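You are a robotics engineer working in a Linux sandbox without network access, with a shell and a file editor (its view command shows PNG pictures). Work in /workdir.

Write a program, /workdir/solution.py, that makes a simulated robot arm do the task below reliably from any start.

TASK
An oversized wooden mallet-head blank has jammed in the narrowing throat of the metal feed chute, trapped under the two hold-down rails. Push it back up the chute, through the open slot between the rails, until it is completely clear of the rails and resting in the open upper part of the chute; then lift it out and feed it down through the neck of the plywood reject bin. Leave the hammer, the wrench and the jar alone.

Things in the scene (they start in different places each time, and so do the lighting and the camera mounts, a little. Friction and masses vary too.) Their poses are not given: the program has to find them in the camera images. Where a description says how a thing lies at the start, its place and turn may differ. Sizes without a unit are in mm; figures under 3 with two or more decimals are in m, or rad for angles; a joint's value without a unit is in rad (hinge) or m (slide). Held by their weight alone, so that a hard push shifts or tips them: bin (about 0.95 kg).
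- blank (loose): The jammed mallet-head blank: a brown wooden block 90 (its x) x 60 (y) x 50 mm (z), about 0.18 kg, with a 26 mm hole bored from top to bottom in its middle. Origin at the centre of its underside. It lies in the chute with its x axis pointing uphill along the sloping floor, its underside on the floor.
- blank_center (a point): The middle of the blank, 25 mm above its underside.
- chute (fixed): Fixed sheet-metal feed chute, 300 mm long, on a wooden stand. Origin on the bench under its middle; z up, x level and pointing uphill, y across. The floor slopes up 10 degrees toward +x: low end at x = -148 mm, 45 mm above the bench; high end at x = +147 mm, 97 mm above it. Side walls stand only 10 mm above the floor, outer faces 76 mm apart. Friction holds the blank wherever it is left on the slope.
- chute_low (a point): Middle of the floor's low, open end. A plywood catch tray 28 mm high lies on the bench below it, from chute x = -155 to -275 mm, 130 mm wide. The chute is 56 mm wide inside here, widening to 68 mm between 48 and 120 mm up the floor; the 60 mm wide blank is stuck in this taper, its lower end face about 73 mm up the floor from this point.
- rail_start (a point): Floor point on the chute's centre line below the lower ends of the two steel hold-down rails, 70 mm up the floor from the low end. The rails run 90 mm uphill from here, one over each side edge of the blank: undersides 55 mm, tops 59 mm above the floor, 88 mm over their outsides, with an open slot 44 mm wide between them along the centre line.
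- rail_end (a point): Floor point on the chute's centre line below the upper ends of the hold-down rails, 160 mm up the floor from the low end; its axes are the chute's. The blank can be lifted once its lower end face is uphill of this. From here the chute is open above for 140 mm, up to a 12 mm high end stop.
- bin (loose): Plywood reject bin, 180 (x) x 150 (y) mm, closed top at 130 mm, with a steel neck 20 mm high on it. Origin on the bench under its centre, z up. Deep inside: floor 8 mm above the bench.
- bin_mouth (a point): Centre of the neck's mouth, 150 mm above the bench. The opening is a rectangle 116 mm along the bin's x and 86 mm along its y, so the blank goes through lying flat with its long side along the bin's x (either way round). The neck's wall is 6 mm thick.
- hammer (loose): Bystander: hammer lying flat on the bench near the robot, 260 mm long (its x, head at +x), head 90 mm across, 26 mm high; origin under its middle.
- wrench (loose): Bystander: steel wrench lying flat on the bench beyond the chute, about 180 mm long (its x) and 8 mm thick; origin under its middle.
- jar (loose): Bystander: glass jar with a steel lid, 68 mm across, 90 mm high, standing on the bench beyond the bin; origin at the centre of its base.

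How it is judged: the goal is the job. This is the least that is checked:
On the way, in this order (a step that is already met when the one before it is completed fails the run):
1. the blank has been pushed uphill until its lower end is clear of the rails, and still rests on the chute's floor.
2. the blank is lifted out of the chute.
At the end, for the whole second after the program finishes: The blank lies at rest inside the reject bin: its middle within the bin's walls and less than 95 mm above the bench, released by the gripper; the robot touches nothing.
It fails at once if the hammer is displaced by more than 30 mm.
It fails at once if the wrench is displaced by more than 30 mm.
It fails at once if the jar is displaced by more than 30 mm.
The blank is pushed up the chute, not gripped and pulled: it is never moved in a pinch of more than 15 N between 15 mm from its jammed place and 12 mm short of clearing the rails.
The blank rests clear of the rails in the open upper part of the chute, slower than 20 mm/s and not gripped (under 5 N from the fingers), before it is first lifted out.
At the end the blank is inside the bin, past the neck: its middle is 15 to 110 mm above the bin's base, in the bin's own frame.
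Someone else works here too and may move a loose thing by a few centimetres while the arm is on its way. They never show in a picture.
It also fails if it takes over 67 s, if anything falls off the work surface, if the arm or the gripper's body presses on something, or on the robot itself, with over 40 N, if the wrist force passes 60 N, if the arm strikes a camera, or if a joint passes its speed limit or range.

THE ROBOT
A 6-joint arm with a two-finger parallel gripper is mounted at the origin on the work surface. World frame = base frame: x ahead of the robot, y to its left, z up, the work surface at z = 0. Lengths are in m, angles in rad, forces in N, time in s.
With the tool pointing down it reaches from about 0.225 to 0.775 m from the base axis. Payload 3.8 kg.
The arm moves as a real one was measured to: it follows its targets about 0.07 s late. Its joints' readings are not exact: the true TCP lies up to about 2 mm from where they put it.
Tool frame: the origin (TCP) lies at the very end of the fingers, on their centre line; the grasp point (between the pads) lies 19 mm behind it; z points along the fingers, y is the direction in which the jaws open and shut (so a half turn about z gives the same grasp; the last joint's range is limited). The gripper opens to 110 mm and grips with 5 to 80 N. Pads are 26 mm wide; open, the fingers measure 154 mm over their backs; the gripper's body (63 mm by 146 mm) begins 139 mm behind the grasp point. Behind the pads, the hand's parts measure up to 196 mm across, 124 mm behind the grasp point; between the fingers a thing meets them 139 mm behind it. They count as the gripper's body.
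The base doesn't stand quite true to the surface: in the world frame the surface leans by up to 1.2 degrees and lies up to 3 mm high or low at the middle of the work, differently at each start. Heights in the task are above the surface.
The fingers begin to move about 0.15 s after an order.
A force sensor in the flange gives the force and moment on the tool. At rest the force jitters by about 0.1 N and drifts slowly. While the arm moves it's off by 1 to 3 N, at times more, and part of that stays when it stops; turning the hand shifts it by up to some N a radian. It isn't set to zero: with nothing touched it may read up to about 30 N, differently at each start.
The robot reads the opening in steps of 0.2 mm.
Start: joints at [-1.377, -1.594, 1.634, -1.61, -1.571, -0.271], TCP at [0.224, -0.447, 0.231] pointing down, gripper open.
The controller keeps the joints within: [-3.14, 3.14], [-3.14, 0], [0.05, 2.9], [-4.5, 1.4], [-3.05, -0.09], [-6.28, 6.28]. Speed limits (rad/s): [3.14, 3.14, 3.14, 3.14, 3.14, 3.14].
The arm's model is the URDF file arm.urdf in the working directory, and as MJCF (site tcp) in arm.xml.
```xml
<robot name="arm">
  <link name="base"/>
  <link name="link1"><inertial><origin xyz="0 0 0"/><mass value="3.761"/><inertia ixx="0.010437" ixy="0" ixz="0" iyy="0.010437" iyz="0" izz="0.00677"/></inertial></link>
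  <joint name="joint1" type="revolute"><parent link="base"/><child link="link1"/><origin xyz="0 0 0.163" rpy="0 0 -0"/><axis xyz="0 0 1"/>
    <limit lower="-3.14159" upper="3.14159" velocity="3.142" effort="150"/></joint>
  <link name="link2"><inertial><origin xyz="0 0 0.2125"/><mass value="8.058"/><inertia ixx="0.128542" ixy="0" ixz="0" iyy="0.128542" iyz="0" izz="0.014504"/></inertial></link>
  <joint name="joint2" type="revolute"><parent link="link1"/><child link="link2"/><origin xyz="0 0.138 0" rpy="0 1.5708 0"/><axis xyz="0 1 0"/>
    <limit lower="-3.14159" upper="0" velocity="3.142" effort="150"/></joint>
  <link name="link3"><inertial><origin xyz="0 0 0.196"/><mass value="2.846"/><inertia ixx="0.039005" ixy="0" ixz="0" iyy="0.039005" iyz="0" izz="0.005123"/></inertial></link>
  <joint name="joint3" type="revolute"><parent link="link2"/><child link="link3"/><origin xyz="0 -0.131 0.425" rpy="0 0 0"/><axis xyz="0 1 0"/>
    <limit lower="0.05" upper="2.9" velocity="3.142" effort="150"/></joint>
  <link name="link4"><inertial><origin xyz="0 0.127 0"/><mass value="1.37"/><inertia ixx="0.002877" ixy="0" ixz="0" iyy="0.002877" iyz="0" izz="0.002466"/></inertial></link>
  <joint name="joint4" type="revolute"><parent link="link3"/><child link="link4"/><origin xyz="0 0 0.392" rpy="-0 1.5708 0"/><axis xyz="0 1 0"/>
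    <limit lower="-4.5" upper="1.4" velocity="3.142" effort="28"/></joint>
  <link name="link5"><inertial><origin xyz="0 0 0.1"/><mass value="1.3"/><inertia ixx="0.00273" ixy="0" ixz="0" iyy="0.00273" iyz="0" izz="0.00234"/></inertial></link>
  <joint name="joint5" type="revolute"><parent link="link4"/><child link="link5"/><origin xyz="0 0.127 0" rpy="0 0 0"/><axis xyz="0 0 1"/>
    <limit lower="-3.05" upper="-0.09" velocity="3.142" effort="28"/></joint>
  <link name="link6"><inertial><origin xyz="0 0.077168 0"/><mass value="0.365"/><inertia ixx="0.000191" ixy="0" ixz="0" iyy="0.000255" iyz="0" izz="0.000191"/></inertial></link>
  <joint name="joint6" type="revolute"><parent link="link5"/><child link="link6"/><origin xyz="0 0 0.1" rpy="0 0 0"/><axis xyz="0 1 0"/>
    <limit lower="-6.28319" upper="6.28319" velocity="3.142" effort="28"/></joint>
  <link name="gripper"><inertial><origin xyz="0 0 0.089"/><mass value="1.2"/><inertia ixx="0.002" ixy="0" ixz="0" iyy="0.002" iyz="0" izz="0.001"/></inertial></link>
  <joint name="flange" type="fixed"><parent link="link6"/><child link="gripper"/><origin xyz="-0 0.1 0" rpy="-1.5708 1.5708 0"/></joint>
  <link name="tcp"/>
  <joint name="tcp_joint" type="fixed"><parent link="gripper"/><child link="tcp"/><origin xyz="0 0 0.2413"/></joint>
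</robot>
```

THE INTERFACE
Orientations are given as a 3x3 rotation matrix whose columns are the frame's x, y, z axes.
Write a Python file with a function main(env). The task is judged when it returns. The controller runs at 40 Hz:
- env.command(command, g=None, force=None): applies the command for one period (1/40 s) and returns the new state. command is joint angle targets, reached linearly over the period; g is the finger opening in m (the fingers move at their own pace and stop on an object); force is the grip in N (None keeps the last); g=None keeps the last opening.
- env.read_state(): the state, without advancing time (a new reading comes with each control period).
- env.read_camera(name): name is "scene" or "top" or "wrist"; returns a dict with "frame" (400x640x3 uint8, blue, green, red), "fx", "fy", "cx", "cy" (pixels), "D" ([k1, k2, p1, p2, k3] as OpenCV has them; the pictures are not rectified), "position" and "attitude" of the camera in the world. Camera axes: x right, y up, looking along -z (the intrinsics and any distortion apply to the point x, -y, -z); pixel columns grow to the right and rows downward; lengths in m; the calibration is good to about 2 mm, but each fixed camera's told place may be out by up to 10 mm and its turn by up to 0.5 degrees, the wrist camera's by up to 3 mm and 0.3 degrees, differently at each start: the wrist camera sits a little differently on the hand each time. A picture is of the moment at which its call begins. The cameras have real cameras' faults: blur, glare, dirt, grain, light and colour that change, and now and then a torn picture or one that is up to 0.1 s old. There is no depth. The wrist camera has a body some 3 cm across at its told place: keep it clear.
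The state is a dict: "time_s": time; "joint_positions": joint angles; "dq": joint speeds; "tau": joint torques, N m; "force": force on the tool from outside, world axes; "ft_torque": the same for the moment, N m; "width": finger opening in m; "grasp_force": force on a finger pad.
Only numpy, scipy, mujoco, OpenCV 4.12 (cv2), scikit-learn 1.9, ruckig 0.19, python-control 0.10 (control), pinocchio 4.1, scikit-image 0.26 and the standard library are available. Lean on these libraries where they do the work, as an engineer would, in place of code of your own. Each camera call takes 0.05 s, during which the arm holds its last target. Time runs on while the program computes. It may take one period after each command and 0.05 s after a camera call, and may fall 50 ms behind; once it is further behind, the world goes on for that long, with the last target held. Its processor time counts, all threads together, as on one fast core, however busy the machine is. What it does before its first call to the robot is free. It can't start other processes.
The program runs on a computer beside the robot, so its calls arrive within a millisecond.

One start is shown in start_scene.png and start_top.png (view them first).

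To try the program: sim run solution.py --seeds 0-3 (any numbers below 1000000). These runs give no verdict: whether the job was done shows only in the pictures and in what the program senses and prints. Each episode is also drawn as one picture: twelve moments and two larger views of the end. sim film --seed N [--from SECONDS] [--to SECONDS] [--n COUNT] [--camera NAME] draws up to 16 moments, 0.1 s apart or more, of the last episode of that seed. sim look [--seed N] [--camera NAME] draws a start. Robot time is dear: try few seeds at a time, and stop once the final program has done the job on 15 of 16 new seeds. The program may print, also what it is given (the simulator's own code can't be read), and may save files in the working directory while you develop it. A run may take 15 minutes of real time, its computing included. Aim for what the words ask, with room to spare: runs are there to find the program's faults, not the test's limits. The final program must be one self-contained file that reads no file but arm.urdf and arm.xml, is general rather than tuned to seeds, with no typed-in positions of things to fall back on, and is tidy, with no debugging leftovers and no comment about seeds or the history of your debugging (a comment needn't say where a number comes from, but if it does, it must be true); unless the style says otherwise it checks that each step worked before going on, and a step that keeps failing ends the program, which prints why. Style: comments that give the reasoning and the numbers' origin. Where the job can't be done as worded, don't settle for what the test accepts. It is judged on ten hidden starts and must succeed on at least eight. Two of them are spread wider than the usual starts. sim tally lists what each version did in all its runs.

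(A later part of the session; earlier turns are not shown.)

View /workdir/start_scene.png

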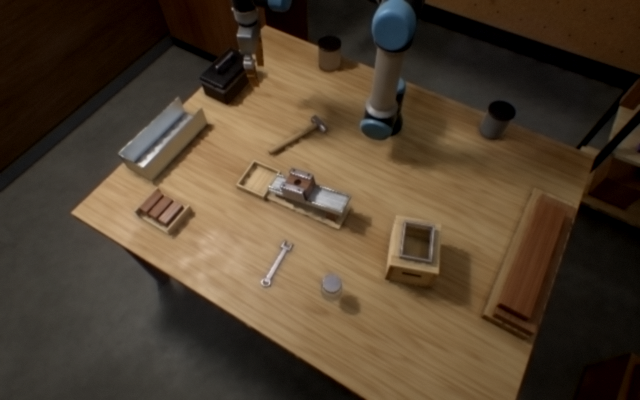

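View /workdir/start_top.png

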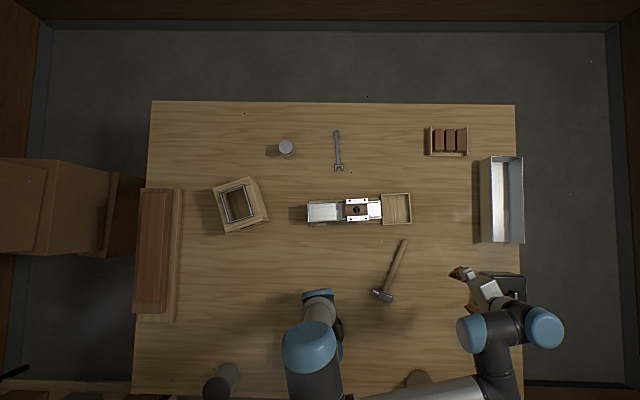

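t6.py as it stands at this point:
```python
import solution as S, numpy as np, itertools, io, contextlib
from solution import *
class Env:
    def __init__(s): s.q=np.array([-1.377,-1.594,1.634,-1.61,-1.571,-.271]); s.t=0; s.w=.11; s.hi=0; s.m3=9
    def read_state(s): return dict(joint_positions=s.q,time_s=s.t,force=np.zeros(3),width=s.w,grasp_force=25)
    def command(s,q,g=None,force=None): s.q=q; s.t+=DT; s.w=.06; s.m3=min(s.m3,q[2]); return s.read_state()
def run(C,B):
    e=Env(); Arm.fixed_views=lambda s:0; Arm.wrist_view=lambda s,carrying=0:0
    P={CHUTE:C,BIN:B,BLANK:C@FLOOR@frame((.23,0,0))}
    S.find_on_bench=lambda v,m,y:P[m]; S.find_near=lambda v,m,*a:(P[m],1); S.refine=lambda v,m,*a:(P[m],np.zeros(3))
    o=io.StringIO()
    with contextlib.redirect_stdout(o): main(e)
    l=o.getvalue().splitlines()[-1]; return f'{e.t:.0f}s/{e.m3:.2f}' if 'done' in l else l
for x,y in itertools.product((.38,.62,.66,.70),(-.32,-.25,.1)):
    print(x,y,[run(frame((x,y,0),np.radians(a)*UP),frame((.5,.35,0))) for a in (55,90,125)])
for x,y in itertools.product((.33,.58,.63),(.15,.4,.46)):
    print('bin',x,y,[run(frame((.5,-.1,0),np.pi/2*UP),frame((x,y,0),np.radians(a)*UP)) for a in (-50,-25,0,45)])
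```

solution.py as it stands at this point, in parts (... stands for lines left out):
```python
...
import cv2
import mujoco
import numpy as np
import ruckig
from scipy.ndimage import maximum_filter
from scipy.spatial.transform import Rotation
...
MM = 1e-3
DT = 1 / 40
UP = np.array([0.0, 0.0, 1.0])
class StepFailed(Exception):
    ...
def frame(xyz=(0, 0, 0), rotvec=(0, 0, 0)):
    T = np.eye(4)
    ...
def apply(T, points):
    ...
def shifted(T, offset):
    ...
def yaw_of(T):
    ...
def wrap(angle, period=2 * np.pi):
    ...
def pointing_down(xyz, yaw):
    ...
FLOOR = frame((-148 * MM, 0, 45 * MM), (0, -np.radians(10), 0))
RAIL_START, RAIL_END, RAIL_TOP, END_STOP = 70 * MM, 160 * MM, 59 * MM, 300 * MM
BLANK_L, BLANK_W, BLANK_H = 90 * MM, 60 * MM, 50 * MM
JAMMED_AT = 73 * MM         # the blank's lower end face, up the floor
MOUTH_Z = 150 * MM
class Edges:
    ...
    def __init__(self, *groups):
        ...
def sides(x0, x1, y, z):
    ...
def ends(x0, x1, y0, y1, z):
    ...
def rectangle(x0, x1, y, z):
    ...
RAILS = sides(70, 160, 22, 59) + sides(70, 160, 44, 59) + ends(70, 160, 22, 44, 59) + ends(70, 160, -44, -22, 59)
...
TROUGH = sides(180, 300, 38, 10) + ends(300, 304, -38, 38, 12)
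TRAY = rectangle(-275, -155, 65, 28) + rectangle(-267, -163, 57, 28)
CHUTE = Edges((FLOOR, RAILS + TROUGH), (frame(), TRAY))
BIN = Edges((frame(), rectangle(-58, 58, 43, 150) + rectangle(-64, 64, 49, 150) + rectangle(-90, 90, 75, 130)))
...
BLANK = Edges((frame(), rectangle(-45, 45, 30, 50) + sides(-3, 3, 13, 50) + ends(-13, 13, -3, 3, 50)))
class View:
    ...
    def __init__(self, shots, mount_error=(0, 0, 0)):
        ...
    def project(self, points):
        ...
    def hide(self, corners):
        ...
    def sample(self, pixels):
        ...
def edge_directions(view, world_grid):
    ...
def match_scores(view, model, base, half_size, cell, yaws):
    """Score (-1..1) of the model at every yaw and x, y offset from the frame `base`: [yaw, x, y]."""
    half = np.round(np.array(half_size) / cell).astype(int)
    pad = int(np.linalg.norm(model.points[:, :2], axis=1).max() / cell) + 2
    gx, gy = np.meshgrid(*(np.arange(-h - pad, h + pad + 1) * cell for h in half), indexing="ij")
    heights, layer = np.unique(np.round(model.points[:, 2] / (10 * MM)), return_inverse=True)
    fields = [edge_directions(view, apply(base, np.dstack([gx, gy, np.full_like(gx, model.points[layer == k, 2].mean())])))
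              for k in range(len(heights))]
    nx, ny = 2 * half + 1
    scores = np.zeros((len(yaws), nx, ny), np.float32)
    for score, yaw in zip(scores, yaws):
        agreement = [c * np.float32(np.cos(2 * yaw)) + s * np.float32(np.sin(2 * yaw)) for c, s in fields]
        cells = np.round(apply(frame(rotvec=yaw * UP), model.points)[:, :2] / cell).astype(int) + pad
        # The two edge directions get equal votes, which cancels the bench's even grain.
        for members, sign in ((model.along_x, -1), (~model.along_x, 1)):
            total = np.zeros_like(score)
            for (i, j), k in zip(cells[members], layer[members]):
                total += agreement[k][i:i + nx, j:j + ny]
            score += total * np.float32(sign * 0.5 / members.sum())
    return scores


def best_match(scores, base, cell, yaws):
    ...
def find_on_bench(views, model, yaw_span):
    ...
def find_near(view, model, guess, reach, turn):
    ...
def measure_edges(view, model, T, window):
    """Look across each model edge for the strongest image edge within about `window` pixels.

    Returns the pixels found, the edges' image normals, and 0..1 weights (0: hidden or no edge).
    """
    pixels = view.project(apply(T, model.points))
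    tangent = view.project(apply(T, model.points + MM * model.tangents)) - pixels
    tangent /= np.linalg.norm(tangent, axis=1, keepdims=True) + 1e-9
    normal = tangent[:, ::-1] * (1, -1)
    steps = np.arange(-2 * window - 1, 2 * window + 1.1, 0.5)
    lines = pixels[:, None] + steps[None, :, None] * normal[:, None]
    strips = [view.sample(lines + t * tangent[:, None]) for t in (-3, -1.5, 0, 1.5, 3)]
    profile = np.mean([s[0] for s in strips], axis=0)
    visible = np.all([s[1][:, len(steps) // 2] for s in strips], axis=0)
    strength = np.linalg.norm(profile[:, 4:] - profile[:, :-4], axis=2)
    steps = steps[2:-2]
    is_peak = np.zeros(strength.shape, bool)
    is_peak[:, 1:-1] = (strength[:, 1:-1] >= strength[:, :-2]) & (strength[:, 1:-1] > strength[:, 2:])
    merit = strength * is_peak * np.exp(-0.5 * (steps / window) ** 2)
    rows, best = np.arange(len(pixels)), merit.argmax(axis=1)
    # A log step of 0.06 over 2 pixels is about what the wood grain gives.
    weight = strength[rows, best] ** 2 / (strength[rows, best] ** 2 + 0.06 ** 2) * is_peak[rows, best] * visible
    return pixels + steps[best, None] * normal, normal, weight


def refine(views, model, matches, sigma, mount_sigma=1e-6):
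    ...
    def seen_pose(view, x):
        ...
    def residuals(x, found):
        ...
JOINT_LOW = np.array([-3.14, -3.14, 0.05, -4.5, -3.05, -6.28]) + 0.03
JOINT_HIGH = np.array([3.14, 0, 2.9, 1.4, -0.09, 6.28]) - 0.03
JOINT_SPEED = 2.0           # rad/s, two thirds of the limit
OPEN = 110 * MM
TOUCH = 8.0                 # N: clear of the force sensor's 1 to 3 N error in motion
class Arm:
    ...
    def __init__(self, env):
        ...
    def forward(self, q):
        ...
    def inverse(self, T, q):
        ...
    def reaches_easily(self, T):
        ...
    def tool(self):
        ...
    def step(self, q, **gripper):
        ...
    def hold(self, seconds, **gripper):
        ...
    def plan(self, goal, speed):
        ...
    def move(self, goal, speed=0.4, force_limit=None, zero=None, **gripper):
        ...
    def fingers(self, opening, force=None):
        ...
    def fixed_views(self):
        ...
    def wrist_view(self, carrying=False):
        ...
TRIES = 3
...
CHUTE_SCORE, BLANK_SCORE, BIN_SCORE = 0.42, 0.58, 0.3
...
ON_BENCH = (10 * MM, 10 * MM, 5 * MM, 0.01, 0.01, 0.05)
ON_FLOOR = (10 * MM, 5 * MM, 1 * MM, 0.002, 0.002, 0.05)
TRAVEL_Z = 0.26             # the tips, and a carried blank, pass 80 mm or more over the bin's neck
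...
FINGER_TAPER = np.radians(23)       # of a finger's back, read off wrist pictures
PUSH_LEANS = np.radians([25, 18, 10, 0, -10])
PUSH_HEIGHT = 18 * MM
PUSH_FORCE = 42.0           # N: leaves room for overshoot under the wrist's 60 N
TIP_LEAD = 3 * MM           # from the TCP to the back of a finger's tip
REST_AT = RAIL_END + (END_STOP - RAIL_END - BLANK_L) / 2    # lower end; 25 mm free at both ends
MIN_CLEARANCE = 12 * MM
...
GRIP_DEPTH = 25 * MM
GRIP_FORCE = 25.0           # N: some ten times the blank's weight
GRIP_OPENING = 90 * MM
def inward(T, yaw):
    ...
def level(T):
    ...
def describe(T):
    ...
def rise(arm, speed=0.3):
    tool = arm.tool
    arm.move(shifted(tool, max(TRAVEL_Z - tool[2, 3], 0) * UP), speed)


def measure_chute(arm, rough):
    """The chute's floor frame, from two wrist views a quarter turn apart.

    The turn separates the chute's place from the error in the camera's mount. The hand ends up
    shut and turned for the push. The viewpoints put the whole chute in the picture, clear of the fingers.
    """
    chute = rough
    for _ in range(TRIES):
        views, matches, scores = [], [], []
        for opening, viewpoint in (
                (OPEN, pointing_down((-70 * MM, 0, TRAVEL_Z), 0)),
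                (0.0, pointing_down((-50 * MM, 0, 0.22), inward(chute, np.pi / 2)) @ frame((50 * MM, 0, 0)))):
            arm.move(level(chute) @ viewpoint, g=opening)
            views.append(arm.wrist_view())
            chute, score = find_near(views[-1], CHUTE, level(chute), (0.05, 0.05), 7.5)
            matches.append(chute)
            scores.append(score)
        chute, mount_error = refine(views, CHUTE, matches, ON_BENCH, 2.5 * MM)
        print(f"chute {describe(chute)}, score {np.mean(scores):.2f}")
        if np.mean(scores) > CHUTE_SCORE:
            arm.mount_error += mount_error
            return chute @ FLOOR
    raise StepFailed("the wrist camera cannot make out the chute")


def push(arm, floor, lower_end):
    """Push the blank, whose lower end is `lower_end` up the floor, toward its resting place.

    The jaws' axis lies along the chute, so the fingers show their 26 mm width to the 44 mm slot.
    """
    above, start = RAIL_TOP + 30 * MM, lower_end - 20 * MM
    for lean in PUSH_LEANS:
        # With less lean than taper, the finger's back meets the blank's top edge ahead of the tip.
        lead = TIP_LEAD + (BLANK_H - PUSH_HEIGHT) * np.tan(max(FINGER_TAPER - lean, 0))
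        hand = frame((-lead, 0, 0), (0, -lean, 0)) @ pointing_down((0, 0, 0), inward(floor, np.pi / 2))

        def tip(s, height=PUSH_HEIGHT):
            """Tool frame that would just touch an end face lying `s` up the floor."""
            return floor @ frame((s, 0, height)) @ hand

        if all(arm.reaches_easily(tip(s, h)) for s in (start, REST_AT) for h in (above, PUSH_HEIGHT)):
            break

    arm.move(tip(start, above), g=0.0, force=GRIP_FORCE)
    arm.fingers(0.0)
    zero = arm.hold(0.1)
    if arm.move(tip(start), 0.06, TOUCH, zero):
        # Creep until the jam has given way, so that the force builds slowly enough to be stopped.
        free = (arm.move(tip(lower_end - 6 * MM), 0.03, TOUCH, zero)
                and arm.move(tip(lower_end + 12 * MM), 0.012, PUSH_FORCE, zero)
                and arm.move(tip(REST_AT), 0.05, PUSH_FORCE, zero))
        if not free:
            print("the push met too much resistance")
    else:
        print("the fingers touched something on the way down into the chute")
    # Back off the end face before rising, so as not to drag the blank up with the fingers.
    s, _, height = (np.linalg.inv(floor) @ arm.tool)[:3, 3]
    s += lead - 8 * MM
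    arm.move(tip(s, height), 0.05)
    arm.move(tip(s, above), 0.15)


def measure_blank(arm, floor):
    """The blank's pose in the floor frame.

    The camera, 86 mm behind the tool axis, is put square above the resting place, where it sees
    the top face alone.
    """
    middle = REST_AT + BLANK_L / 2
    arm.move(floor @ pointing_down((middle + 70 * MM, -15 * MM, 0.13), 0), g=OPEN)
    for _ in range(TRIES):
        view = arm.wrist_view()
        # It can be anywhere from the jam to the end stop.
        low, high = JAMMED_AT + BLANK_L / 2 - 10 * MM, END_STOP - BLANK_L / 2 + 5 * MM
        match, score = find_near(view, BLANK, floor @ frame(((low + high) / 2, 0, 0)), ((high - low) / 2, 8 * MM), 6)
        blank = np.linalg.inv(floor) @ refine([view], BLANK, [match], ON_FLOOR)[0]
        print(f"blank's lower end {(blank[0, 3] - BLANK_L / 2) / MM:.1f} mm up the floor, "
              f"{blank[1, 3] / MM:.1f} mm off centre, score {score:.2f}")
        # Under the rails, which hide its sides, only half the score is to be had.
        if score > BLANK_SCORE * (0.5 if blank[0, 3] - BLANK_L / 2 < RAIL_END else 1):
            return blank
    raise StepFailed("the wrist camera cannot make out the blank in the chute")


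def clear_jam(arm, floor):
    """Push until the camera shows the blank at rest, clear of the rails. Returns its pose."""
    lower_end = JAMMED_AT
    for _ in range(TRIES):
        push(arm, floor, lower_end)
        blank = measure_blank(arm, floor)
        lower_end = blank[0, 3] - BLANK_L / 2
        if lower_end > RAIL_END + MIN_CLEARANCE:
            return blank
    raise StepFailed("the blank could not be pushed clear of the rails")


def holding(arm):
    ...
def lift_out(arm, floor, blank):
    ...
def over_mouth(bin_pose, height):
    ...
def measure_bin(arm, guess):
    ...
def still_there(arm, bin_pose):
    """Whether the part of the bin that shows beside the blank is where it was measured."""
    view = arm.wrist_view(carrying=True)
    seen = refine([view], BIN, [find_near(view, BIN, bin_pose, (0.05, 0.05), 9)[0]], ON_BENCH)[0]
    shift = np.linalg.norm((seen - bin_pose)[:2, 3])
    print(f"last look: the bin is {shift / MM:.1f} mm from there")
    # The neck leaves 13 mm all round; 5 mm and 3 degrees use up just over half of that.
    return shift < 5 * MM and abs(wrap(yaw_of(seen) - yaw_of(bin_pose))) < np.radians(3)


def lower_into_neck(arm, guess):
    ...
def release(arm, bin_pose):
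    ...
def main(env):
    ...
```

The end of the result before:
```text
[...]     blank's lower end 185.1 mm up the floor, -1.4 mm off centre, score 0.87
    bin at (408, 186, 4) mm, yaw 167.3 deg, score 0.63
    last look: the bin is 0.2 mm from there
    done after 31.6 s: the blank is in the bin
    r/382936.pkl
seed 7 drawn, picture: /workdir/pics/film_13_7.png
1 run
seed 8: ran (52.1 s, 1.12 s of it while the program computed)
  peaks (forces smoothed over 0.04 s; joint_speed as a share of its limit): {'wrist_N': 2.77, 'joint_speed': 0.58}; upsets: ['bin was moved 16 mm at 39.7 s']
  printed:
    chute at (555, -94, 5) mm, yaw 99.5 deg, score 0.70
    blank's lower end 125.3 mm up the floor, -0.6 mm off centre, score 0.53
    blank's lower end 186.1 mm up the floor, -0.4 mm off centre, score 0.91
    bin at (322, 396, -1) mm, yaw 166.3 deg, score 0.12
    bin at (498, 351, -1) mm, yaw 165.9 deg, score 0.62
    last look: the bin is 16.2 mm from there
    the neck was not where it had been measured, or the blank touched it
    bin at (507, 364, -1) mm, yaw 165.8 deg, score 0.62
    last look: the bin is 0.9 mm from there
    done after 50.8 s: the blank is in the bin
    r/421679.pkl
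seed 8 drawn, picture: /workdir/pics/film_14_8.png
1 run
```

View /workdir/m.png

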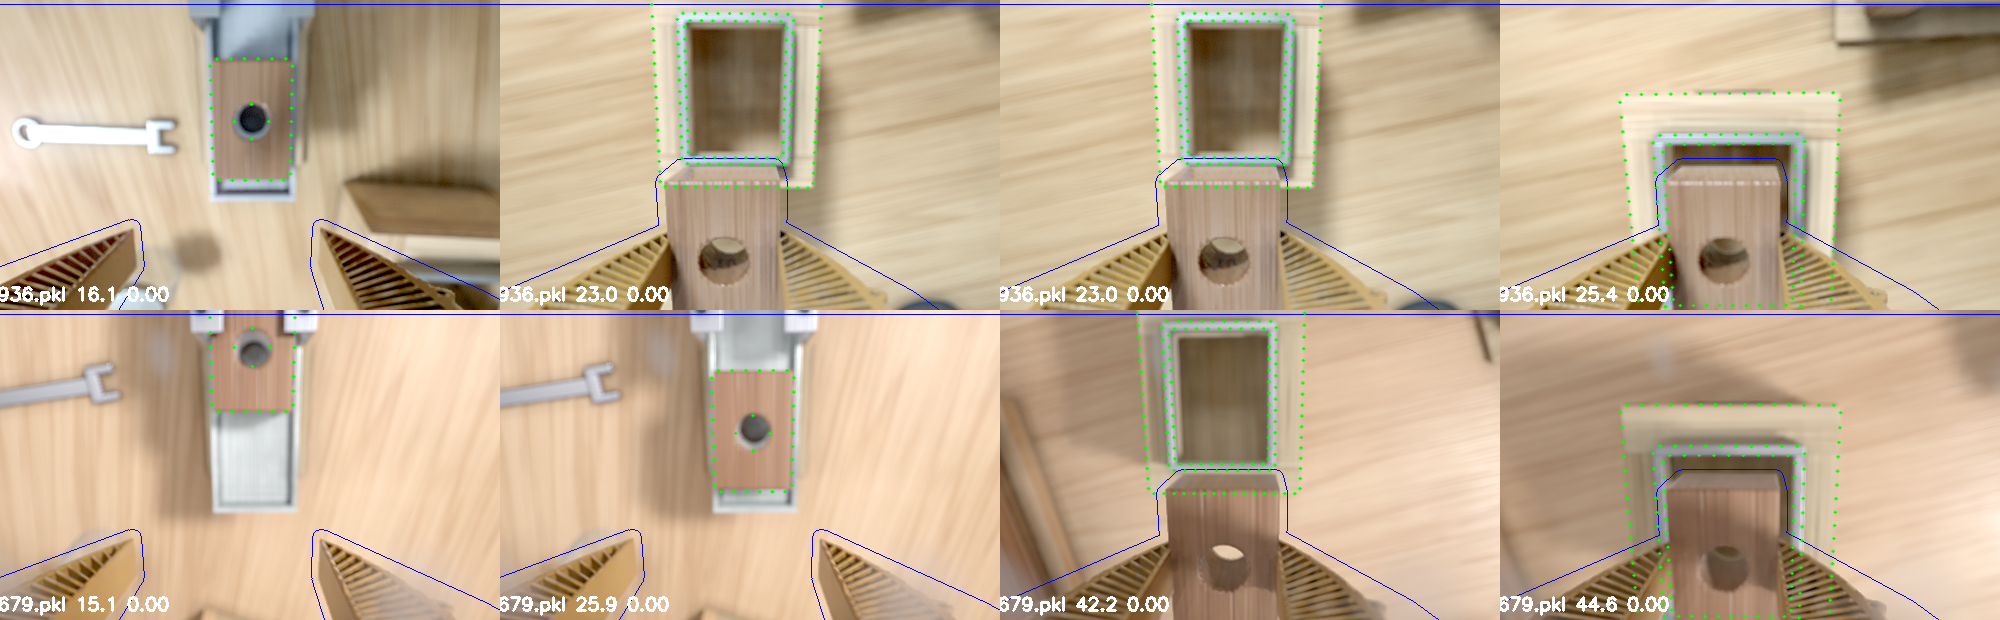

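```bash
cd /workdir; python - <<'E'
s=open('solution.py').read()
def rep(a,b):
    global s
    assert s.count(a)==1,a
    s=s.replace(a,b)
a=s.index("def push(arm"); b=s.index("def measure_blank")
s=s[:a]+'''def pushing_hand(floor, lean):
    """The tool's frame relative to the end face it is just touching, in the floor's axes.

    The jaws' axis lies along the chute, so the fingers show their 26 mm width to the 44 mm slot.
    With less lean than taper, a finger's back meets the blank's top edge ahead of the tip.
    """
    lead = TIP_LEAD + (BLANK_H - PUSH_HEIGHT) * np.tan(max(FINGER_TAPER - lean, 0))
    return frame((-lead, 0, 0), (0, -lean, 0)) @ pointing_down((0, 0, 0), inward(floor, np.pi / 2))


def push(arm, floor, lower_end):
    """Push the blank, whose lower end is `lower_end` up the floor. Returns how far up the fingers got."""
    def tip(s, height=PUSH_HEIGHT):
        return floor @ frame((s, 0, height)) @ hand

    above, start = RAIL_TOP + 40 * MM, lower_end - 20 * MM
    for lean in PUSH_LEANS:
        hand = pushing_hand(floor, lean)
        if all(arm.reaches_easily(tip(s, h)) for s in (start, REST_AT) for h in (above, PUSH_HEIGHT)):
            break
    arm.move(tip(start, above), g=0.0, force=GRIP_FORCE)
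    arm.fingers(0.0)
    zero = arm.hold(0.1)
    # Creep until the jam has given way, so that the force builds slowly enough to be stopped.
    if not (arm.move(tip(start), 0.06, TOUCH, zero)
            and arm.move(tip(lower_end - 8 * MM), 0.03, TOUCH, zero)
            and arm.move(tip(lower_end + 10 * MM), 0.012, PUSH_FORCE, zero)
            and arm.move(tip(REST_AT), 0.05, PUSH_FORCE, zero)):
        print("the push was stopped by force")
    # Back off the end face before rising, so as not to drag the blank up with the fingers.
    reached, _, height = (np.linalg.inv(floor) @ arm.tool @ np.linalg.inv(hand))[:3, 3]
    arm.move(tip(reached - 8 * MM, height), 0.05)
    arm.move(tip(reached - 8 * MM, above), 0.15)
    return reached


'''+s[b:]
rep('''        push(arm, floor, lower_end)
        blank = measure_blank(arm, floor)
        lower_end = blank[0, 3] - BLANK_L / 2
        if lower_end > RAIL_END + MIN_CLEARANCE:
            return blank
''','''        lower_end = max(lower_end, push(arm, floor, lower_end))
        if lower_end > RAIL_END:    # worth a look only if the fingers got through the slot
            blank = measure_blank(arm, floor)
            lower_end = blank[0, 3] - BLANK_L / 2
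            if lower_end > RAIL_END + MIN_CLEARANCE:
                return blank
''')
rep('''    The turn separates the chute's place from the error in the camera's mount. The hand ends up
    shut and turned for the push. The viewpoints put the whole chute in the picture, clear of the fingers.''','''    The turn separates the chute's place from the error in the camera's mount. Both viewpoints keep
    the chute clear of the fingers in the picture; the second leaves the hand turned for the push.''')
rep('''    The camera, 86 mm behind the tool axis, is put square above the resting place, where it sees
    the top face alone.''','''    The camera, some 86 mm off the tool's axis, is put over the resting place, where it sees
    the blank's top face alone.''')
rep('''        match, score = find_near(view, BLANK, floor @ frame(((low + high) / 2, 0, 0)), ((high - low) / 2, 8 * MM), 6)
''','''        midway = floor @ frame(((low + high) / 2, 0, 0))
        match, score = find_near(view, BLANK, midway, ((high - low) / 2, 8 * MM), 6)
''')
rep('''    fields = [edge_directions(view, apply(base, np.dstack([gx, gy, np.full_like(gx, model.points[layer == k, 2].mean())])))
              for k in range(len(heights))]
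''','''    fields = [edge_directions(view, apply(base, np.dstack([gx, gy, np.full_like(gx, z)])))
              for z in (model.points[layer == k, 2].mean() for k in range(len(heights)))]
''')
rep('''    heights, layer =''','''    # The model is cut into 10 mm layers, each matched on its own plane, which allows for parallax.
    heights, layer =''')
rep('''    # A log step of 0.06 over 2 pixels is about what the wood grain gives.
''','''    # Steps of under about 6 % in 2 pixels are too faint to trust fully.
''')
rep('''    # The neck leaves 13 mm all round; 5 mm and 3 degrees use up just over half of that.''','''    # The neck leaves 13 mm all round; 5 mm and 3 degrees together use up about 7 mm of that.''')
open('solution.py','w').write(s)
E
awk 'length>120' solution.py; python t6.py | sed -n '4,9p'; sed -n '/-- the job/,$p' solution.py; sim run solution.py --seeds 100-105
```

```text
0.62 -0.32 ['29s/0.93', '29s/0.69', '29s/0.58']
0.62 -0.25 ['29s/1.04', '28s/0.58', '29s/0.42']
0.62 0.1 ['29s/1.12', '29s/1.21', '28s/0.58']
0.66 -0.32 ['29s/0.74', '29s/0.44', '29s/0.20']
0.66 -0.25 ['29s/0.87', '29s/0.53', '29s/0.55']
0.66 0.1 ['29s/0.96', '29s/1.06', '28s/0.44']
# ---------------------------------------------------------------- the job

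TRIES = 3
# Least match scores, set between those of true and of displaced poses in wrist pictures.
# The bin's is low because the hand hides part of it.
CHUTE_SCORE, BLANK_SCORE, BIN_SCORE = 0.42, 0.58, 0.3
# Prior spread of x, y, z, roll, pitch, yaw: the bench is within 3 mm and 1.2 degrees of true.
ON_BENCH = (10 * MM, 10 * MM, 5 * MM, 0.01, 0.01, 0.05)
ON_FLOOR = (10 * MM, 5 * MM, 1 * MM, 0.002, 0.002, 0.05)
TRAVEL_Z = 0.26             # the tips, and a carried blank, pass 80 mm or more over the bin's neck

# Leaning the hand back by more than the fingers' taper makes the tips push, low on the end face,
# so that the blank slides instead of tipping into the rails. Leaning costs reach, so a chute far
# from the base gets less of it. Leans are from the floor's normal: the last one is upright.
FINGER_TAPER = np.radians(23)       # of a finger's back, read off wrist pictures
PUSH_LEANS = np.radians([25, 18, 10, 0, -10])
PUSH_HEIGHT = 18 * MM
PUSH_FORCE = 42.0           # N: leaves room for overshoot under the wrist's 60 N
TIP_LEAD = 3 * MM           # from the TCP to the back of a finger's tip
REST_AT = RAIL_END + (END_STOP - RAIL_END - BLANK_L) / 2    # lower end; 25 mm free at both ends
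MIN_CLEARANCE = 12 * MM

# Gripping only the top half lets the bottom half hang right through the 20 mm neck while the
# fingers, which are too thick to follow it (60 + 2 x 22 > 86 mm), stay above the rim.
GRIP_DEPTH = 25 * MM
GRIP_FORCE = 25.0           # N: some ten times the blank's weight
GRIP_OPENING = 90 * MM


def inward(T, yaw):
    """Of the two hand turns `yaw` and `yaw` + pi in frame T, the one with tool x toward the base.

    The camera then sits on the far side, so the hand stands nearer the base to look at a thing.
    """
    return yaw if (T @ frame(rotvec=yaw * UP))[:2, 0] @ T[:2, 3] < 0 else yaw + np.pi


def level(T):
    """T's place and yaw on the world's x-y plane."""
    return frame((T[0, 3], T[1, 3], 0), yaw_of(T) * UP)


def describe(T):
    x, y, z = T[:3, 3] / MM
    return f"at ({x:.0f}, {y:.0f}, {z:.0f}) mm, yaw {np.degrees(yaw_of(T)):.1f} deg"


def rise(arm, speed=0.3):
    tool = arm.tool
    arm.move(shifted(tool, max(TRAVEL_Z - tool[2, 3], 0) * UP), speed)


def measure_chute(arm, rough):
    """The chute's floor frame, from two wrist views a quarter turn apart.

    The turn separates the chute's place from the error in the camera's mount. Both viewpoints keep
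    the chute clear of the fingers in the picture; the second leaves the hand turned for the push.
    """
    chute = rough
    for _ in range(TRIES):
        views, matches, scores = [], [], []
        for opening, viewpoint in (
                (OPEN, pointing_down((-70 * MM, 0, TRAVEL_Z), 0)),
                (0.0, pointing_down((-50 * MM, 0, 0.22), inward(chute, np.pi / 2)) @ frame((50 * MM, 0, 0)))):
            arm.move(level(chute) @ viewpoint, g=opening)
            views.append(arm.wrist_view())
            chute, score = find_near(views[-1], CHUTE, level(chute), (0.05, 0.05), 7.5)
            matches.append(chute)
            scores.append(score)
        chute, mount_error = refine(views, CHUTE, matches, ON_BENCH, 2.5 * MM)
        print(f"chute {describe(chute)}, score {np.mean(scores):.2f}")
        if np.mean(scores) > CHUTE_SCORE:
            arm.mount_error += mount_error
            return chute @ FLOOR
    raise StepFailed("the wrist camera cannot make out the chute")


def pushing_hand(floor, lean):
    """The tool's frame relative to the end face it is just touching, in the floor's axes.

    The jaws' axis lies along the chute, so the fingers show their 26 mm width to the 44 mm slot.
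    With less lean than taper, a finger's back meets the blank's top edge ahead of the tip.
    """
    lead = TIP_LEAD + (BLANK_H - PUSH_HEIGHT) * np.tan(max(FINGER_TAPER - lean, 0))
    return frame((-lead, 0, 0), (0, -lean, 0)) @ pointing_down((0, 0, 0), inward(floor, np.pi / 2))


def push(arm, floor, lower_end):
    """Push the blank, whose lower end is `lower_end` up the floor. Returns how far up the fingers got."""
    def tip(s, height=PUSH_HEIGHT):
        return floor @ frame((s, 0, height)) @ hand

    above, start = RAIL_TOP + 40 * MM, lower_end - 20 * MM
    for lean in PUSH_LEANS:
        hand = pushing_hand(floor, lean)
        if all(arm.reaches_easily(tip(s, h)) for s in (start, REST_AT) for h in (above, PUSH_HEIGHT)):
            break
    arm.move(tip(start, above), g=0.0, force=GRIP_FORCE)
    arm.fingers(0.0)
    zero = arm.hold(0.1)
    # Creep until the jam has given way, so that the force builds slowly enough to be stopped.
    if not (arm.move(tip(start), 0.06, TOUCH, zero)
            and arm.move(tip(lower_end - 8 * MM), 0.03, TOUCH, zero)
            and arm.move(tip(lower_end + 10 * MM), 0.012, PUSH_FORCE, zero)
            and arm.move(tip(REST_AT), 0.05, PUSH_FORCE, zero)):
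        print("the push was stopped by force")
    # Back off the end face before rising, so as not to drag the blank up with the fingers.
    reached, _, height = (np.linalg.inv(floor) @ arm.tool @ np.linalg.inv(hand))[:3, 3]
    arm.move(tip(reached - 8 * MM, height), 0.05)
    arm.move(tip(reached - 8 * MM, above), 0.15)
    return reached


def measure_blank(arm, floor):
    """The blank's pose in the floor frame.

    The camera, some 86 mm off the tool's axis, is put over the resting place, where it sees
    the blank's top face alone.
    """
    middle = REST_AT + BLANK_L / 2
    arm.move(floor @ pointing_down((middle + 70 * MM, -15 * MM, 0.13), 0), g=OPEN)
    for _ in range(TRIES):
        view = arm.wrist_view()
        # It can be anywhere from the jam to the end stop.
        low, high = JAMMED_AT + BLANK_L / 2 - 10 * MM, END_STOP - BLANK_L / 2 + 5 * MM
        midway = floor @ frame(((low + high) / 2, 0, 0))
        match, score = find_near(view, BLANK, midway, ((high - low) / 2, 8 * MM), 6)
        blank = np.linalg.inv(floor) @ refine([view], BLANK, [match], ON_FLOOR)[0]
        print(f"blank's lower end {(blank[0, 3] - BLANK_L / 2) / MM:.1f} mm up the floor, "
              f"{blank[1, 3] / MM:.1f} mm off centre, score {score:.2f}")
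        # Under the rails, which hide its sides, only half the score is to be had.
        if score > BLANK_SCORE * (0.5 if blank[0, 3] - BLANK_L / 2 < RAIL_END else 1):
            return blank
    raise StepFailed("the wrist camera cannot make out the blank in the chute")


def clear_jam(arm, floor):
    """Push until the camera shows the blank at rest, clear of the rails. Returns its pose."""
    lower_end = JAMMED_AT
    for _ in range(TRIES):
        lower_end = max(lower_end, push(arm, floor, lower_end))
        if lower_end > RAIL_END:    # worth a look only if the fingers got through the slot
            blank = measure_blank(arm, floor)
            lower_end = blank[0, 3] - BLANK_L / 2
            if lower_end > RAIL_END + MIN_CLEARANCE:
                return blank
    raise StepFailed("the blank could not be pushed clear of the rails")


def holding(arm):
    return abs(arm.state["width"] - BLANK_W) < 6 * MM and arm.state["grasp_force"] > GRIP_FORCE / 3


def lift_out(arm, floor, blank):
    """Grip the blank across its width, above the 10 mm side walls, and lift it square off the floor."""
    for _ in range(TRIES):
        grip = floor @ pointing_down((blank[0, 3], blank[1, 3], BLANK_H - GRIP_DEPTH), yaw_of(blank))
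        above = grip @ frame((0, 0, -(GRIP_DEPTH + 25 * MM)))
        arm.move(above, g=GRIP_OPENING)
        if arm.move(grip, 0.06, TOUCH):
            arm.fingers(0.0, GRIP_FORCE)
            # The lift takes the blank's underside 20 mm past the rails' tops.
            if holding(arm) and arm.move(grip @ frame((0, 0, -(RAIL_TOP + 20 * MM))), 0.1, 2 * TOUCH):
                if holding(arm):
                    return
            elif holding(arm):
                arm.move(grip, 0.05, 2 * TOUCH)     # it snagged: set it down again
        print("the grip failed")
        arm.fingers(GRIP_OPENING)
        arm.move(above, 0.1)
        blank = measure_blank(arm, floor)
        if blank[0, 3] - BLANK_L / 2 < RAIL_END + MIN_CLEARANCE:
            blank = clear_jam(arm, floor)
    raise StepFailed("the blank could not be gripped and lifted")


def over_mouth(bin_pose, height):
    """Tool frame with the tips `height` above the mouth and the blank lined up with the neck."""
    return bin_pose @ pointing_down((0, 0, MOUTH_Z + height), inward(bin_pose, 0))


def measure_bin(arm, guess):
    """The bin's pose, or None. The hand stands aside so that the carried blank does not hide the neck."""
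    arm.move(over_mouth(level(guess), 0.14) @ frame((90 * MM, 0, 0)))
    view = arm.wrist_view(carrying=True)
    match, score = find_near(view, BIN, level(guess), (0.09, 0.09), 30)
    bin_pose = refine([view], BIN, [match], ON_BENCH)[0]
    print(f"bin {describe(bin_pose)}, score {score:.2f}")
    return bin_pose if score > BIN_SCORE else None


def still_there(arm, bin_pose):
    """Whether the part of the bin that shows beside the blank is where it was measured."""
    view = arm.wrist_view(carrying=True)
    seen = refine([view], BIN, [find_near(view, BIN, bin_pose, (0.05, 0.05), 9)[0]], ON_BENCH)[0]
    shift = np.linalg.norm((seen - bin_pose)[:2, 3])
    print(f"last look: the bin is {shift / MM:.1f} mm from there")
    # The neck leaves 13 mm all round; 5 mm and 3 degrees together use up about 7 mm of that.
    return shift < 5 * MM and abs(wrap(yaw_of(seen) - yaw_of(bin_pose))) < np.radians(3)


def lower_into_neck(arm, guess):
    """Bring the blank's lower half into the neck, measuring anew if the bin was moved. Returns its pose."""
    hanging = BLANK_H - GRIP_DEPTH
    rise(arm)
    over_chute = arm.tool
    for _ in range(TRIES + 1):
        bin_pose = measure_bin(arm, guess)
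        if not holding(arm):
            raise StepFailed("the blank slipped out of the fingers")
        if bin_pose is None:
            arm.move(over_chute)    # out of the fixed cameras' way
            guess = find_on_bench(arm.fixed_views(), BIN, 180)
            continue
        guess = bin_pose
        arm.move(over_mouth(bin_pose, hanging + 25 * MM), 0.25)
        # The last look is taken just above the rim, to leave the bin little time to be moved unseen.
        if (arm.move(over_mouth(bin_pose, hanging + 10 * MM), 0.03, TOUCH) and still_there(arm, bin_pose)
                and arm.move(over_mouth(bin_pose, 5 * MM), 0.03, TOUCH)):
            return bin_pose
        print("the neck was not where it had been measured, or the blank touched it")
        rise(arm)
    raise StepFailed("the blank could not be lined up with the bin's neck")


def release(arm, bin_pose):
    """Let the blank go, then feel with the shut fingers that it has gone down past the neck."""
    if not holding(arm):
        raise StepFailed("the blank slipped out of the fingers")
    arm.fingers(BLANK_W + 16 * MM)
    arm.move(over_mouth(bin_pose, 35 * MM), 0.15)
    arm.fingers(0.0)
    # 30 mm down is past the neck, yet 20 mm above a blank that has landed on its end.
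    passed = arm.move(over_mouth(bin_pose, -30 * MM), 0.06, TOUCH)
    rise(arm, 0.2)
    if not passed:
        raise StepFailed("the blank is stuck in the bin's neck")


def main(env):
    arm = Arm(env)
    try:
        views = arm.fixed_views()
        rough_chute, rough_bin = find_on_bench(views, CHUTE, 360), find_on_bench(views, BIN, 180)
        floor = measure_chute(arm, rough_chute)
        lift_out(arm, floor, clear_jam(arm, floor))
        release(arm, lower_into_neck(arm, rough_bin))
        print(f"done after {arm.state['time_s']:.1f} s: the blank is in the bin")
    except StepFailed as why:
        print(f"stopped after {arm.state['time_s']:.1f} s: {why}")
seed 100: ran (33.17 s, 0.89 s of it while the program computed)
  peaks (forces smoothed over 0.04 s; joint_speed as a share of its limit): {'wrist_N': 3.82, 'joint_speed': 0.57}
  printed:
    chute at (540, -210, 5) mm, yaw 74.1 deg, score 0.69
    blank's lower end 186.4 mm up the floor, -0.6 mm off centre, score 0.90
    bin at (415, 188, -0) mm, yaw 167.1 deg, score 0.59
    last look: the bin is 1.3 mm from there
    done after 31.9 s: the blank is in the bin
seed 101: ran (33.42 s, 0.97 s of it while the program computed)
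  peaks (forces smoothed over 0.04 s; joint_speed as a share of its limit): {'wrist_N': 3.79, 'joint_speed': 0.58}
  printed:
    chute at (568, -141, 5) mm, yaw 93.3 deg, score 0.65
    blank's lower end 185.6 mm up the floor, -0.2 mm off centre, score 0.90
    bin at (597, 221, -3) mm, yaw 10.4 deg, score 0.56
    last look: the bin is 0.2 mm from there
    done after 32.1 s: the blank is in the bin
seed 102: ran (38.25 s, 1.0 s of it while the program computed)
  peaks (forces smoothed over 0.04 s; joint_speed as a share of its limit): {'wrist_N': 3.62, 'joint_speed': 0.63}; upsets: ['bin was moved 26 mm at 24.6 s']
  printed:
    chute at (629, -188, -0) mm, yaw 89.8 deg, score 0.59
    blank's lower end 185.1 mm up the floor, -0.1 mm off centre, score 0.84
    bin at (400, 321, 1) mm, yaw 166.4 deg, score 0.56
    last look: the bin is 25.2 mm from there
    the neck was not where it had been measured, or the blank touched it
    bin at (376, 329, 1) mm, yaw 166.3 deg, score 0.60
    last look: the bin is 0.2 mm from there
    done after 37.0 s: the blank is in the bin
seed 103: ran (37.81 s, 1.03 s of it while the program computed)
  peaks (forces smoothed over 0.04 s; joint_speed as a share of its limit): {'wrist_N': 3.05, 'joint_speed': 0.58}; upsets: ['bin was moved 18 mm at 24.1 s']
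  printed:
    chute at (406, -130, -1) mm, yaw 102.4 deg, score 0.68
    blank's lower end 185.5 mm up the floor, 0.6 mm off centre, score 0.91
    bin at (456, 250, -1) mm, yaw 13.7 deg, score 0.57
    last look: the bin is 17.3 mm from there
    the neck was not where it had been measured, or the blank touched it
    bin at (456, 232, -2) mm, yaw 13.6 deg, score 0.52
    last look: the bin is 1.0 mm from there
    done after 36.5 s: the blank is in the bin
seed 104: ran (33.7 s, 0.88 s of it while the program computed)
  peaks (forces smoothed over 0.04 s; joint_speed as a share of its limit): {'wrist_N': 3.96, 'joint_speed': 0.58}
  printed:
    chute at (620, -33, 4) mm, yaw 77.0 deg, score 0.63
    blank's lower end 185.9 mm up the floor, -0.8 mm off centre, score 0.82
    bin at (573, 257, 0) mm, yaw 1.9 deg, score 0.59
    last look: the bin is 0.3 mm from there
    done after 32.4 s: the blank is in the bin
seed 105: ran (38.19 s, 0.97 s of it while the program computed)
  peaks (forces smoothed over 0.04 s; joint_speed as a share of its limit): {'wrist_N': 3.14, 'joint_speed': 0.57}; upsets: ['bin was moved 29 mm at 24.7 s']
  printed:
    chute at (516, -39, 5) mm, yaw 90.2 deg, score 0.69
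    blank's lower end 185.0 mm up the floor, -0.5 mm off centre, score 0.89
    bin at (508, 283, 2) mm, yaw 13.6 deg, score 0.66
    last look: the bin is 29.2 mm from there
    the neck was not where it had been measured, or the blank touched it
    bin at (530, 302, 2) mm, yaw 13.4 deg, score 0.54
    last look: the bin is 1.0 mm from there
    done after 36.9 s: the blank is in the bin
seed 100 drawn, picture: /workdir/pics/film_20_100.png
seed 101 drawn, picture: /workdir/pics/film_20_101.png
seed 102 drawn, picture: /workdir/pics/film_20_102.png
seed 103 drawn, picture: /workdir/pics/film_20_103.png
seed 104 drawn, picture: /workdir/pics/film_20_104.png
seed 105 drawn, picture: /workdir/pics/film_20_105.png
6 run
```

```bash
cd /workdir; sim run solution.py --seeds 106-115 | grep -v drawn; python -c "
import cv2,glob,numpy as np
T=[]
for s in range(100,116):
    im=cv2.imread(glob.glob(f'pics/film_*_{s}.png')[0]); t=im[690:1020,120:440].copy(); t=(255*(t/max(np.percentile(t,99),1)).clip(0,1)**.6).astype(np.uint8)
    u=cv2.resize(im[780:1060,720:1080],(180,140)); t=np.hstack([t,np.vstack([u,cv2.resize(im[20:160,40:220],(180,140)),np.zeros((50,180,3),np.uint8)])]); cv2.putText(t,str(s),(330,315),0,.8,(0,255,255),2); T.append(t)
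cv2.imwrite('m.png',np.vstack([np.hstack(T[i:i+4]) for i in range(0,16,4)]))"; sim tally
```

View /workdir/m.png

```text
seed 106: ran (33.22 s, 1.07 s of it while the program computed)
  peaks (forces smoothed over 0.04 s; joint_speed as a share of its limit): {'wrist_N': 2.75, 'joint_speed': 0.58}
  printed:
    chute at (492, -204, -0) mm, yaw 88.6 deg, score 0.70
    blank's lower end 184.9 mm up the floor, 0.1 mm off centre, score 0.93
    bin at (395, 189, 3) mm, yaw 155.0 deg, score 0.58
    last look: the bin is 0.7 mm from there
    done after 31.9 s: the blank is in the bin
seed 107: ran (33.72 s, 0.99 s of it while the program computed)
  peaks (forces smoothed over 0.04 s; joint_speed as a share of its limit): {'wrist_N': 3.63, 'joint_speed': 0.62}
  printed:
    chute at (570, -222, 4) mm, yaw 98.2 deg, score 0.70
    blank's lower end 186.8 mm up the floor, -2.1 mm off centre, score 0.92
    bin at (474, 406, -1) mm, yaw 164.0 deg, score 0.52
    last look: the bin is 0.6 mm from there
    done after 32.4 s: the blank is in the bin
seed 108: ran (37.71 s, 0.83 s of it while the program computed)
  peaks (forces smoothed over 0.04 s; joint_speed as a share of its limit): {'wrist_N': 3.18, 'joint_speed': 0.58}; upsets: ['bin was moved 27 mm at 24.0 s']
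  printed:
    chute at (575, -166, 5) mm, yaw 84.6 deg, score 0.69
    blank's lower end 185.9 mm up the floor, -1.4 mm off centre, score 0.88
    bin at (447, 238, 2) mm, yaw 3.0 deg, score 0.58
    last look: the bin is 25.7 mm from there
    the neck was not where it had been measured, or the blank touched it
    bin at (431, 217, 2) mm, yaw 2.8 deg, score 0.62
    last look: the bin is 0.7 mm from there
    done after 36.4 s: the blank is in the bin
seed 109: ran (33.7 s, 0.97 s of it while the program computed)
  peaks (forces smoothed over 0.04 s; joint_speed as a share of its limit): {'wrist_N': 3.8, 'joint_speed': 0.58}
  printed:
    chute at (590, -23, 5) mm, yaw 84.2 deg, score 0.67
    blank's lower end 186.5 mm up the floor, 0.8 mm off centre, score 0.86
    bin at (421, 301, -3) mm, yaw 1.2 deg, score 0.57
    last look: the bin is 0.4 mm from there
    done after 32.4 s: the blank is in the bin
seed 110: ran (33.25 s, 0.97 s of it while the program computed)
  peaks (forces smoothed over 0.04 s; joint_speed as a share of its limit): {'wrist_N': 3.17, 'joint_speed': 0.58}
  printed:
    chute at (465, -49, 0) mm, yaw 89.9 deg, score 0.61
    blank's lower end 185.7 mm up the floor, 0.2 mm off centre, score 0.86
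    bin at (529, 209, 4) mm, yaw 166.5 deg, score 0.65
    last look: the bin is 1.5 mm from there
    done after 31.9 s: the blank is in the bin
seed 111: ran (33.12 s, 0.87 s of it while the program computed)
  peaks (forces smoothed over 0.04 s; joint_speed as a share of its limit): {'wrist_N': 4.24, 'joint_speed': 0.57}
  printed:
    chute at (449, -172, 1) mm, yaw 95.7 deg, score 0.74
    blank's lower end 183.4 mm up the floor, 0.8 mm off centre, score 0.90
    bin at (387, 310, -0) mm, yaw 12.5 deg, score 0.60
    last look: the bin is 1.2 mm from there
    done after 31.8 s: the blank is in the bin
seed 112: ran (33.47 s, 0.92 s of it while the program computed)
  peaks (forces smoothed over 0.04 s; joint_speed as a share of its limit): {'wrist_N': 3.45, 'joint_speed': 0.57}
  printed:
    chute at (585, -169, 5) mm, yaw 91.9 deg, score 0.68
    blank's lower end 184.9 mm up the floor, 0.1 mm off centre, score 0.88
    bin at (518, 173, -2) mm, yaw 16.5 deg, score 0.53
    last look: the bin is 0.8 mm from there
    done after 32.2 s: the blank is in the bin
seed 113: ran (33.38 s, 0.88 s of it while the program computed)
  peaks (forces smoothed over 0.04 s; joint_speed as a share of its limit): {'wrist_N': 2.9, 'joint_speed': 0.57}
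  printed:
    chute at (621, -112, 5) mm, yaw 93.7 deg, score 0.66
    blank's lower end 186.0 mm up the floor, -0.1 mm off centre, score 0.92
    bin at (512, 309, 4) mm, yaw 6.5 deg, score 0.54
    last look: the bin is 0.7 mm from there
    done after 32.1 s: the blank is in the bin
seed 114: ran (33.15 s, 0.9 s of it while the program computed)
  peaks (forces smoothed over 0.04 s; joint_speed as a share of its limit): {'wrist_N': 2.96, 'joint_speed': 0.57}
  printed:
    chute at (457, -95, 3) mm, yaw 96.8 deg, score 0.72
    blank's lower end 186.6 mm up the floor, -1.8 mm off centre, score 0.83
    bin at (443, 292, -4) mm, yaw 152.1 deg, score 0.61
    last look: the bin is 0.6 mm from there
    done after 31.9 s: the blank is in the bin
seed 115: ran (33.31 s, 0.96 s of it while the program computed)
  peaks (forces smoothed over 0.04 s; joint_speed as a share of its limit): {'wrist_N': 3.88, 'joint_speed': 0.58}
  printed:
    chute at (474, -73, 2) mm, yaw 100.7 deg, score 0.71
    blank's lower end 185.8 mm up the floor, -1.1 mm off centre, score 0.91
    bin at (433, 304, -3) mm, yaw 161.6 deg, score 0.63
    last look: the bin is 1.6 mm from there
    done after 32.0 s: the blank is in the bin
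10 run
version 1, e0.py: 1 runs, on seeds 1; peak wrist force 0 N, highest fall 0 mm
version 2, e1.py: 4 runs, on seeds 0-3; peak wrist force 1 N, highest fall 0 mm
version 3, dbg.py: 7 runs, on seeds 0-6; peak wrist force 6 N, highest fall 104 mm
version 4, dbgA.py: 1 runs, on seeds 7; peak wrist force 3 N, highest fall 80 mm
version 5, dbgB.py: 1 runs, on seeds 8; peak wrist force 3 N, highest fall 70 mm
version 6, solution.py as it stands: 16 runs, on seeds 100-115; peak wrist force 4 N, highest fall 104 mm
```

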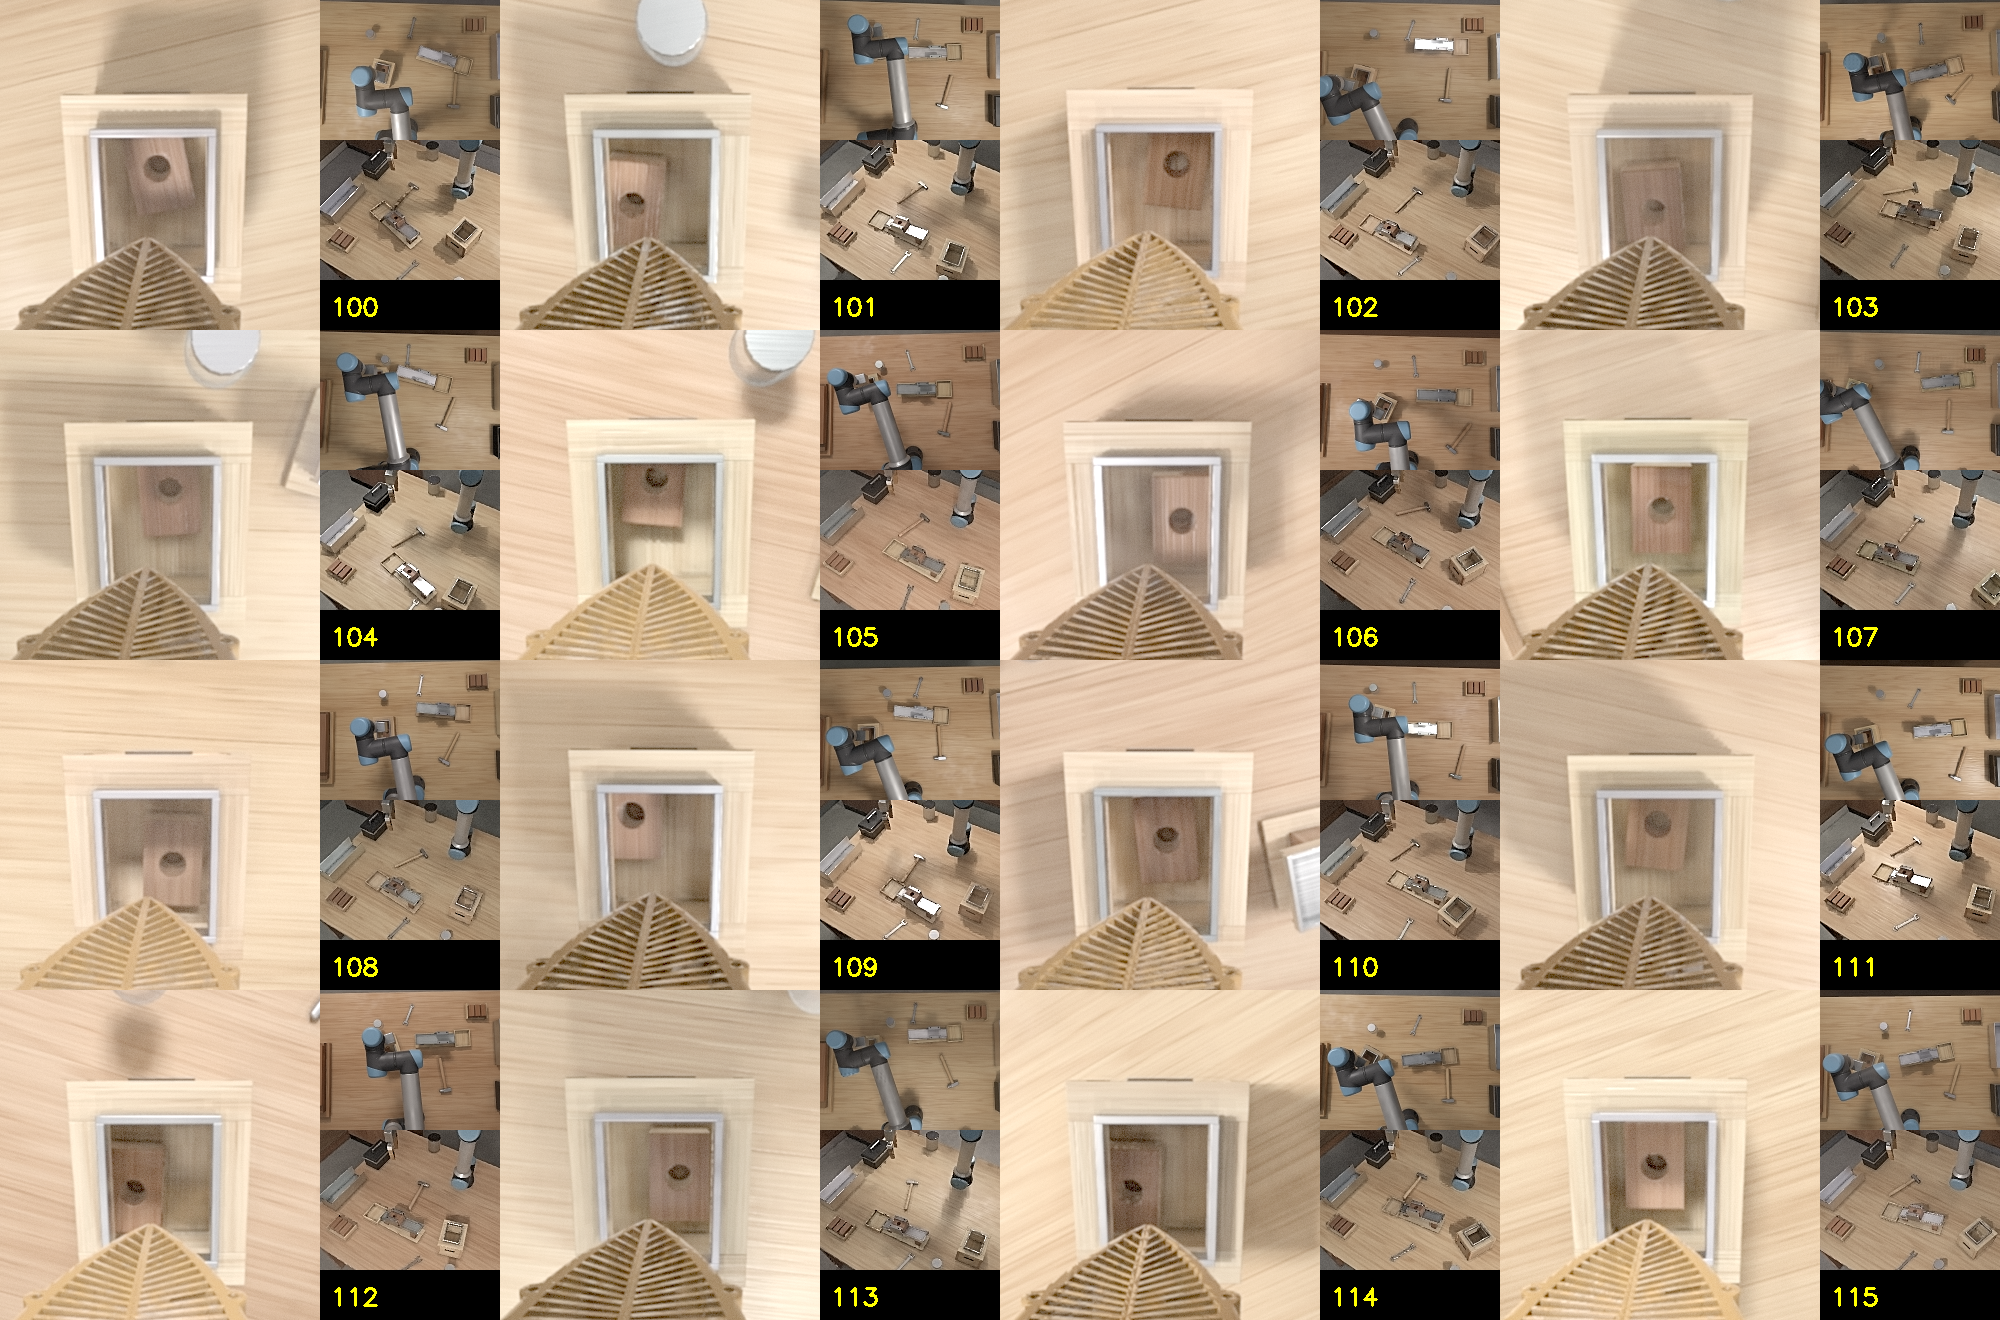

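```bash
cd /workdir; rm -rf d r e0.py e1.py t[1-7].py show.py dbg*.py m.png m2.png m3.png __pycache__; ls; sim tally solution.py | tail -3
```

```text
arm.urdf
arm.xml
pics
solution.py
start_scene.png
start_top.png
version 4, dbgA.py: 1 runs, on seeds 7; peak wrist force 3 N, highest fall 80 mm
version 5, dbgB.py: 1 runs, on seeds 8; peak wrist force 3 N, highest fall 70 mm
version 6, solution.py as it stands: 16 runs, on seeds 100-115; peak wrist force 4 N, highest fall 104 mm
```

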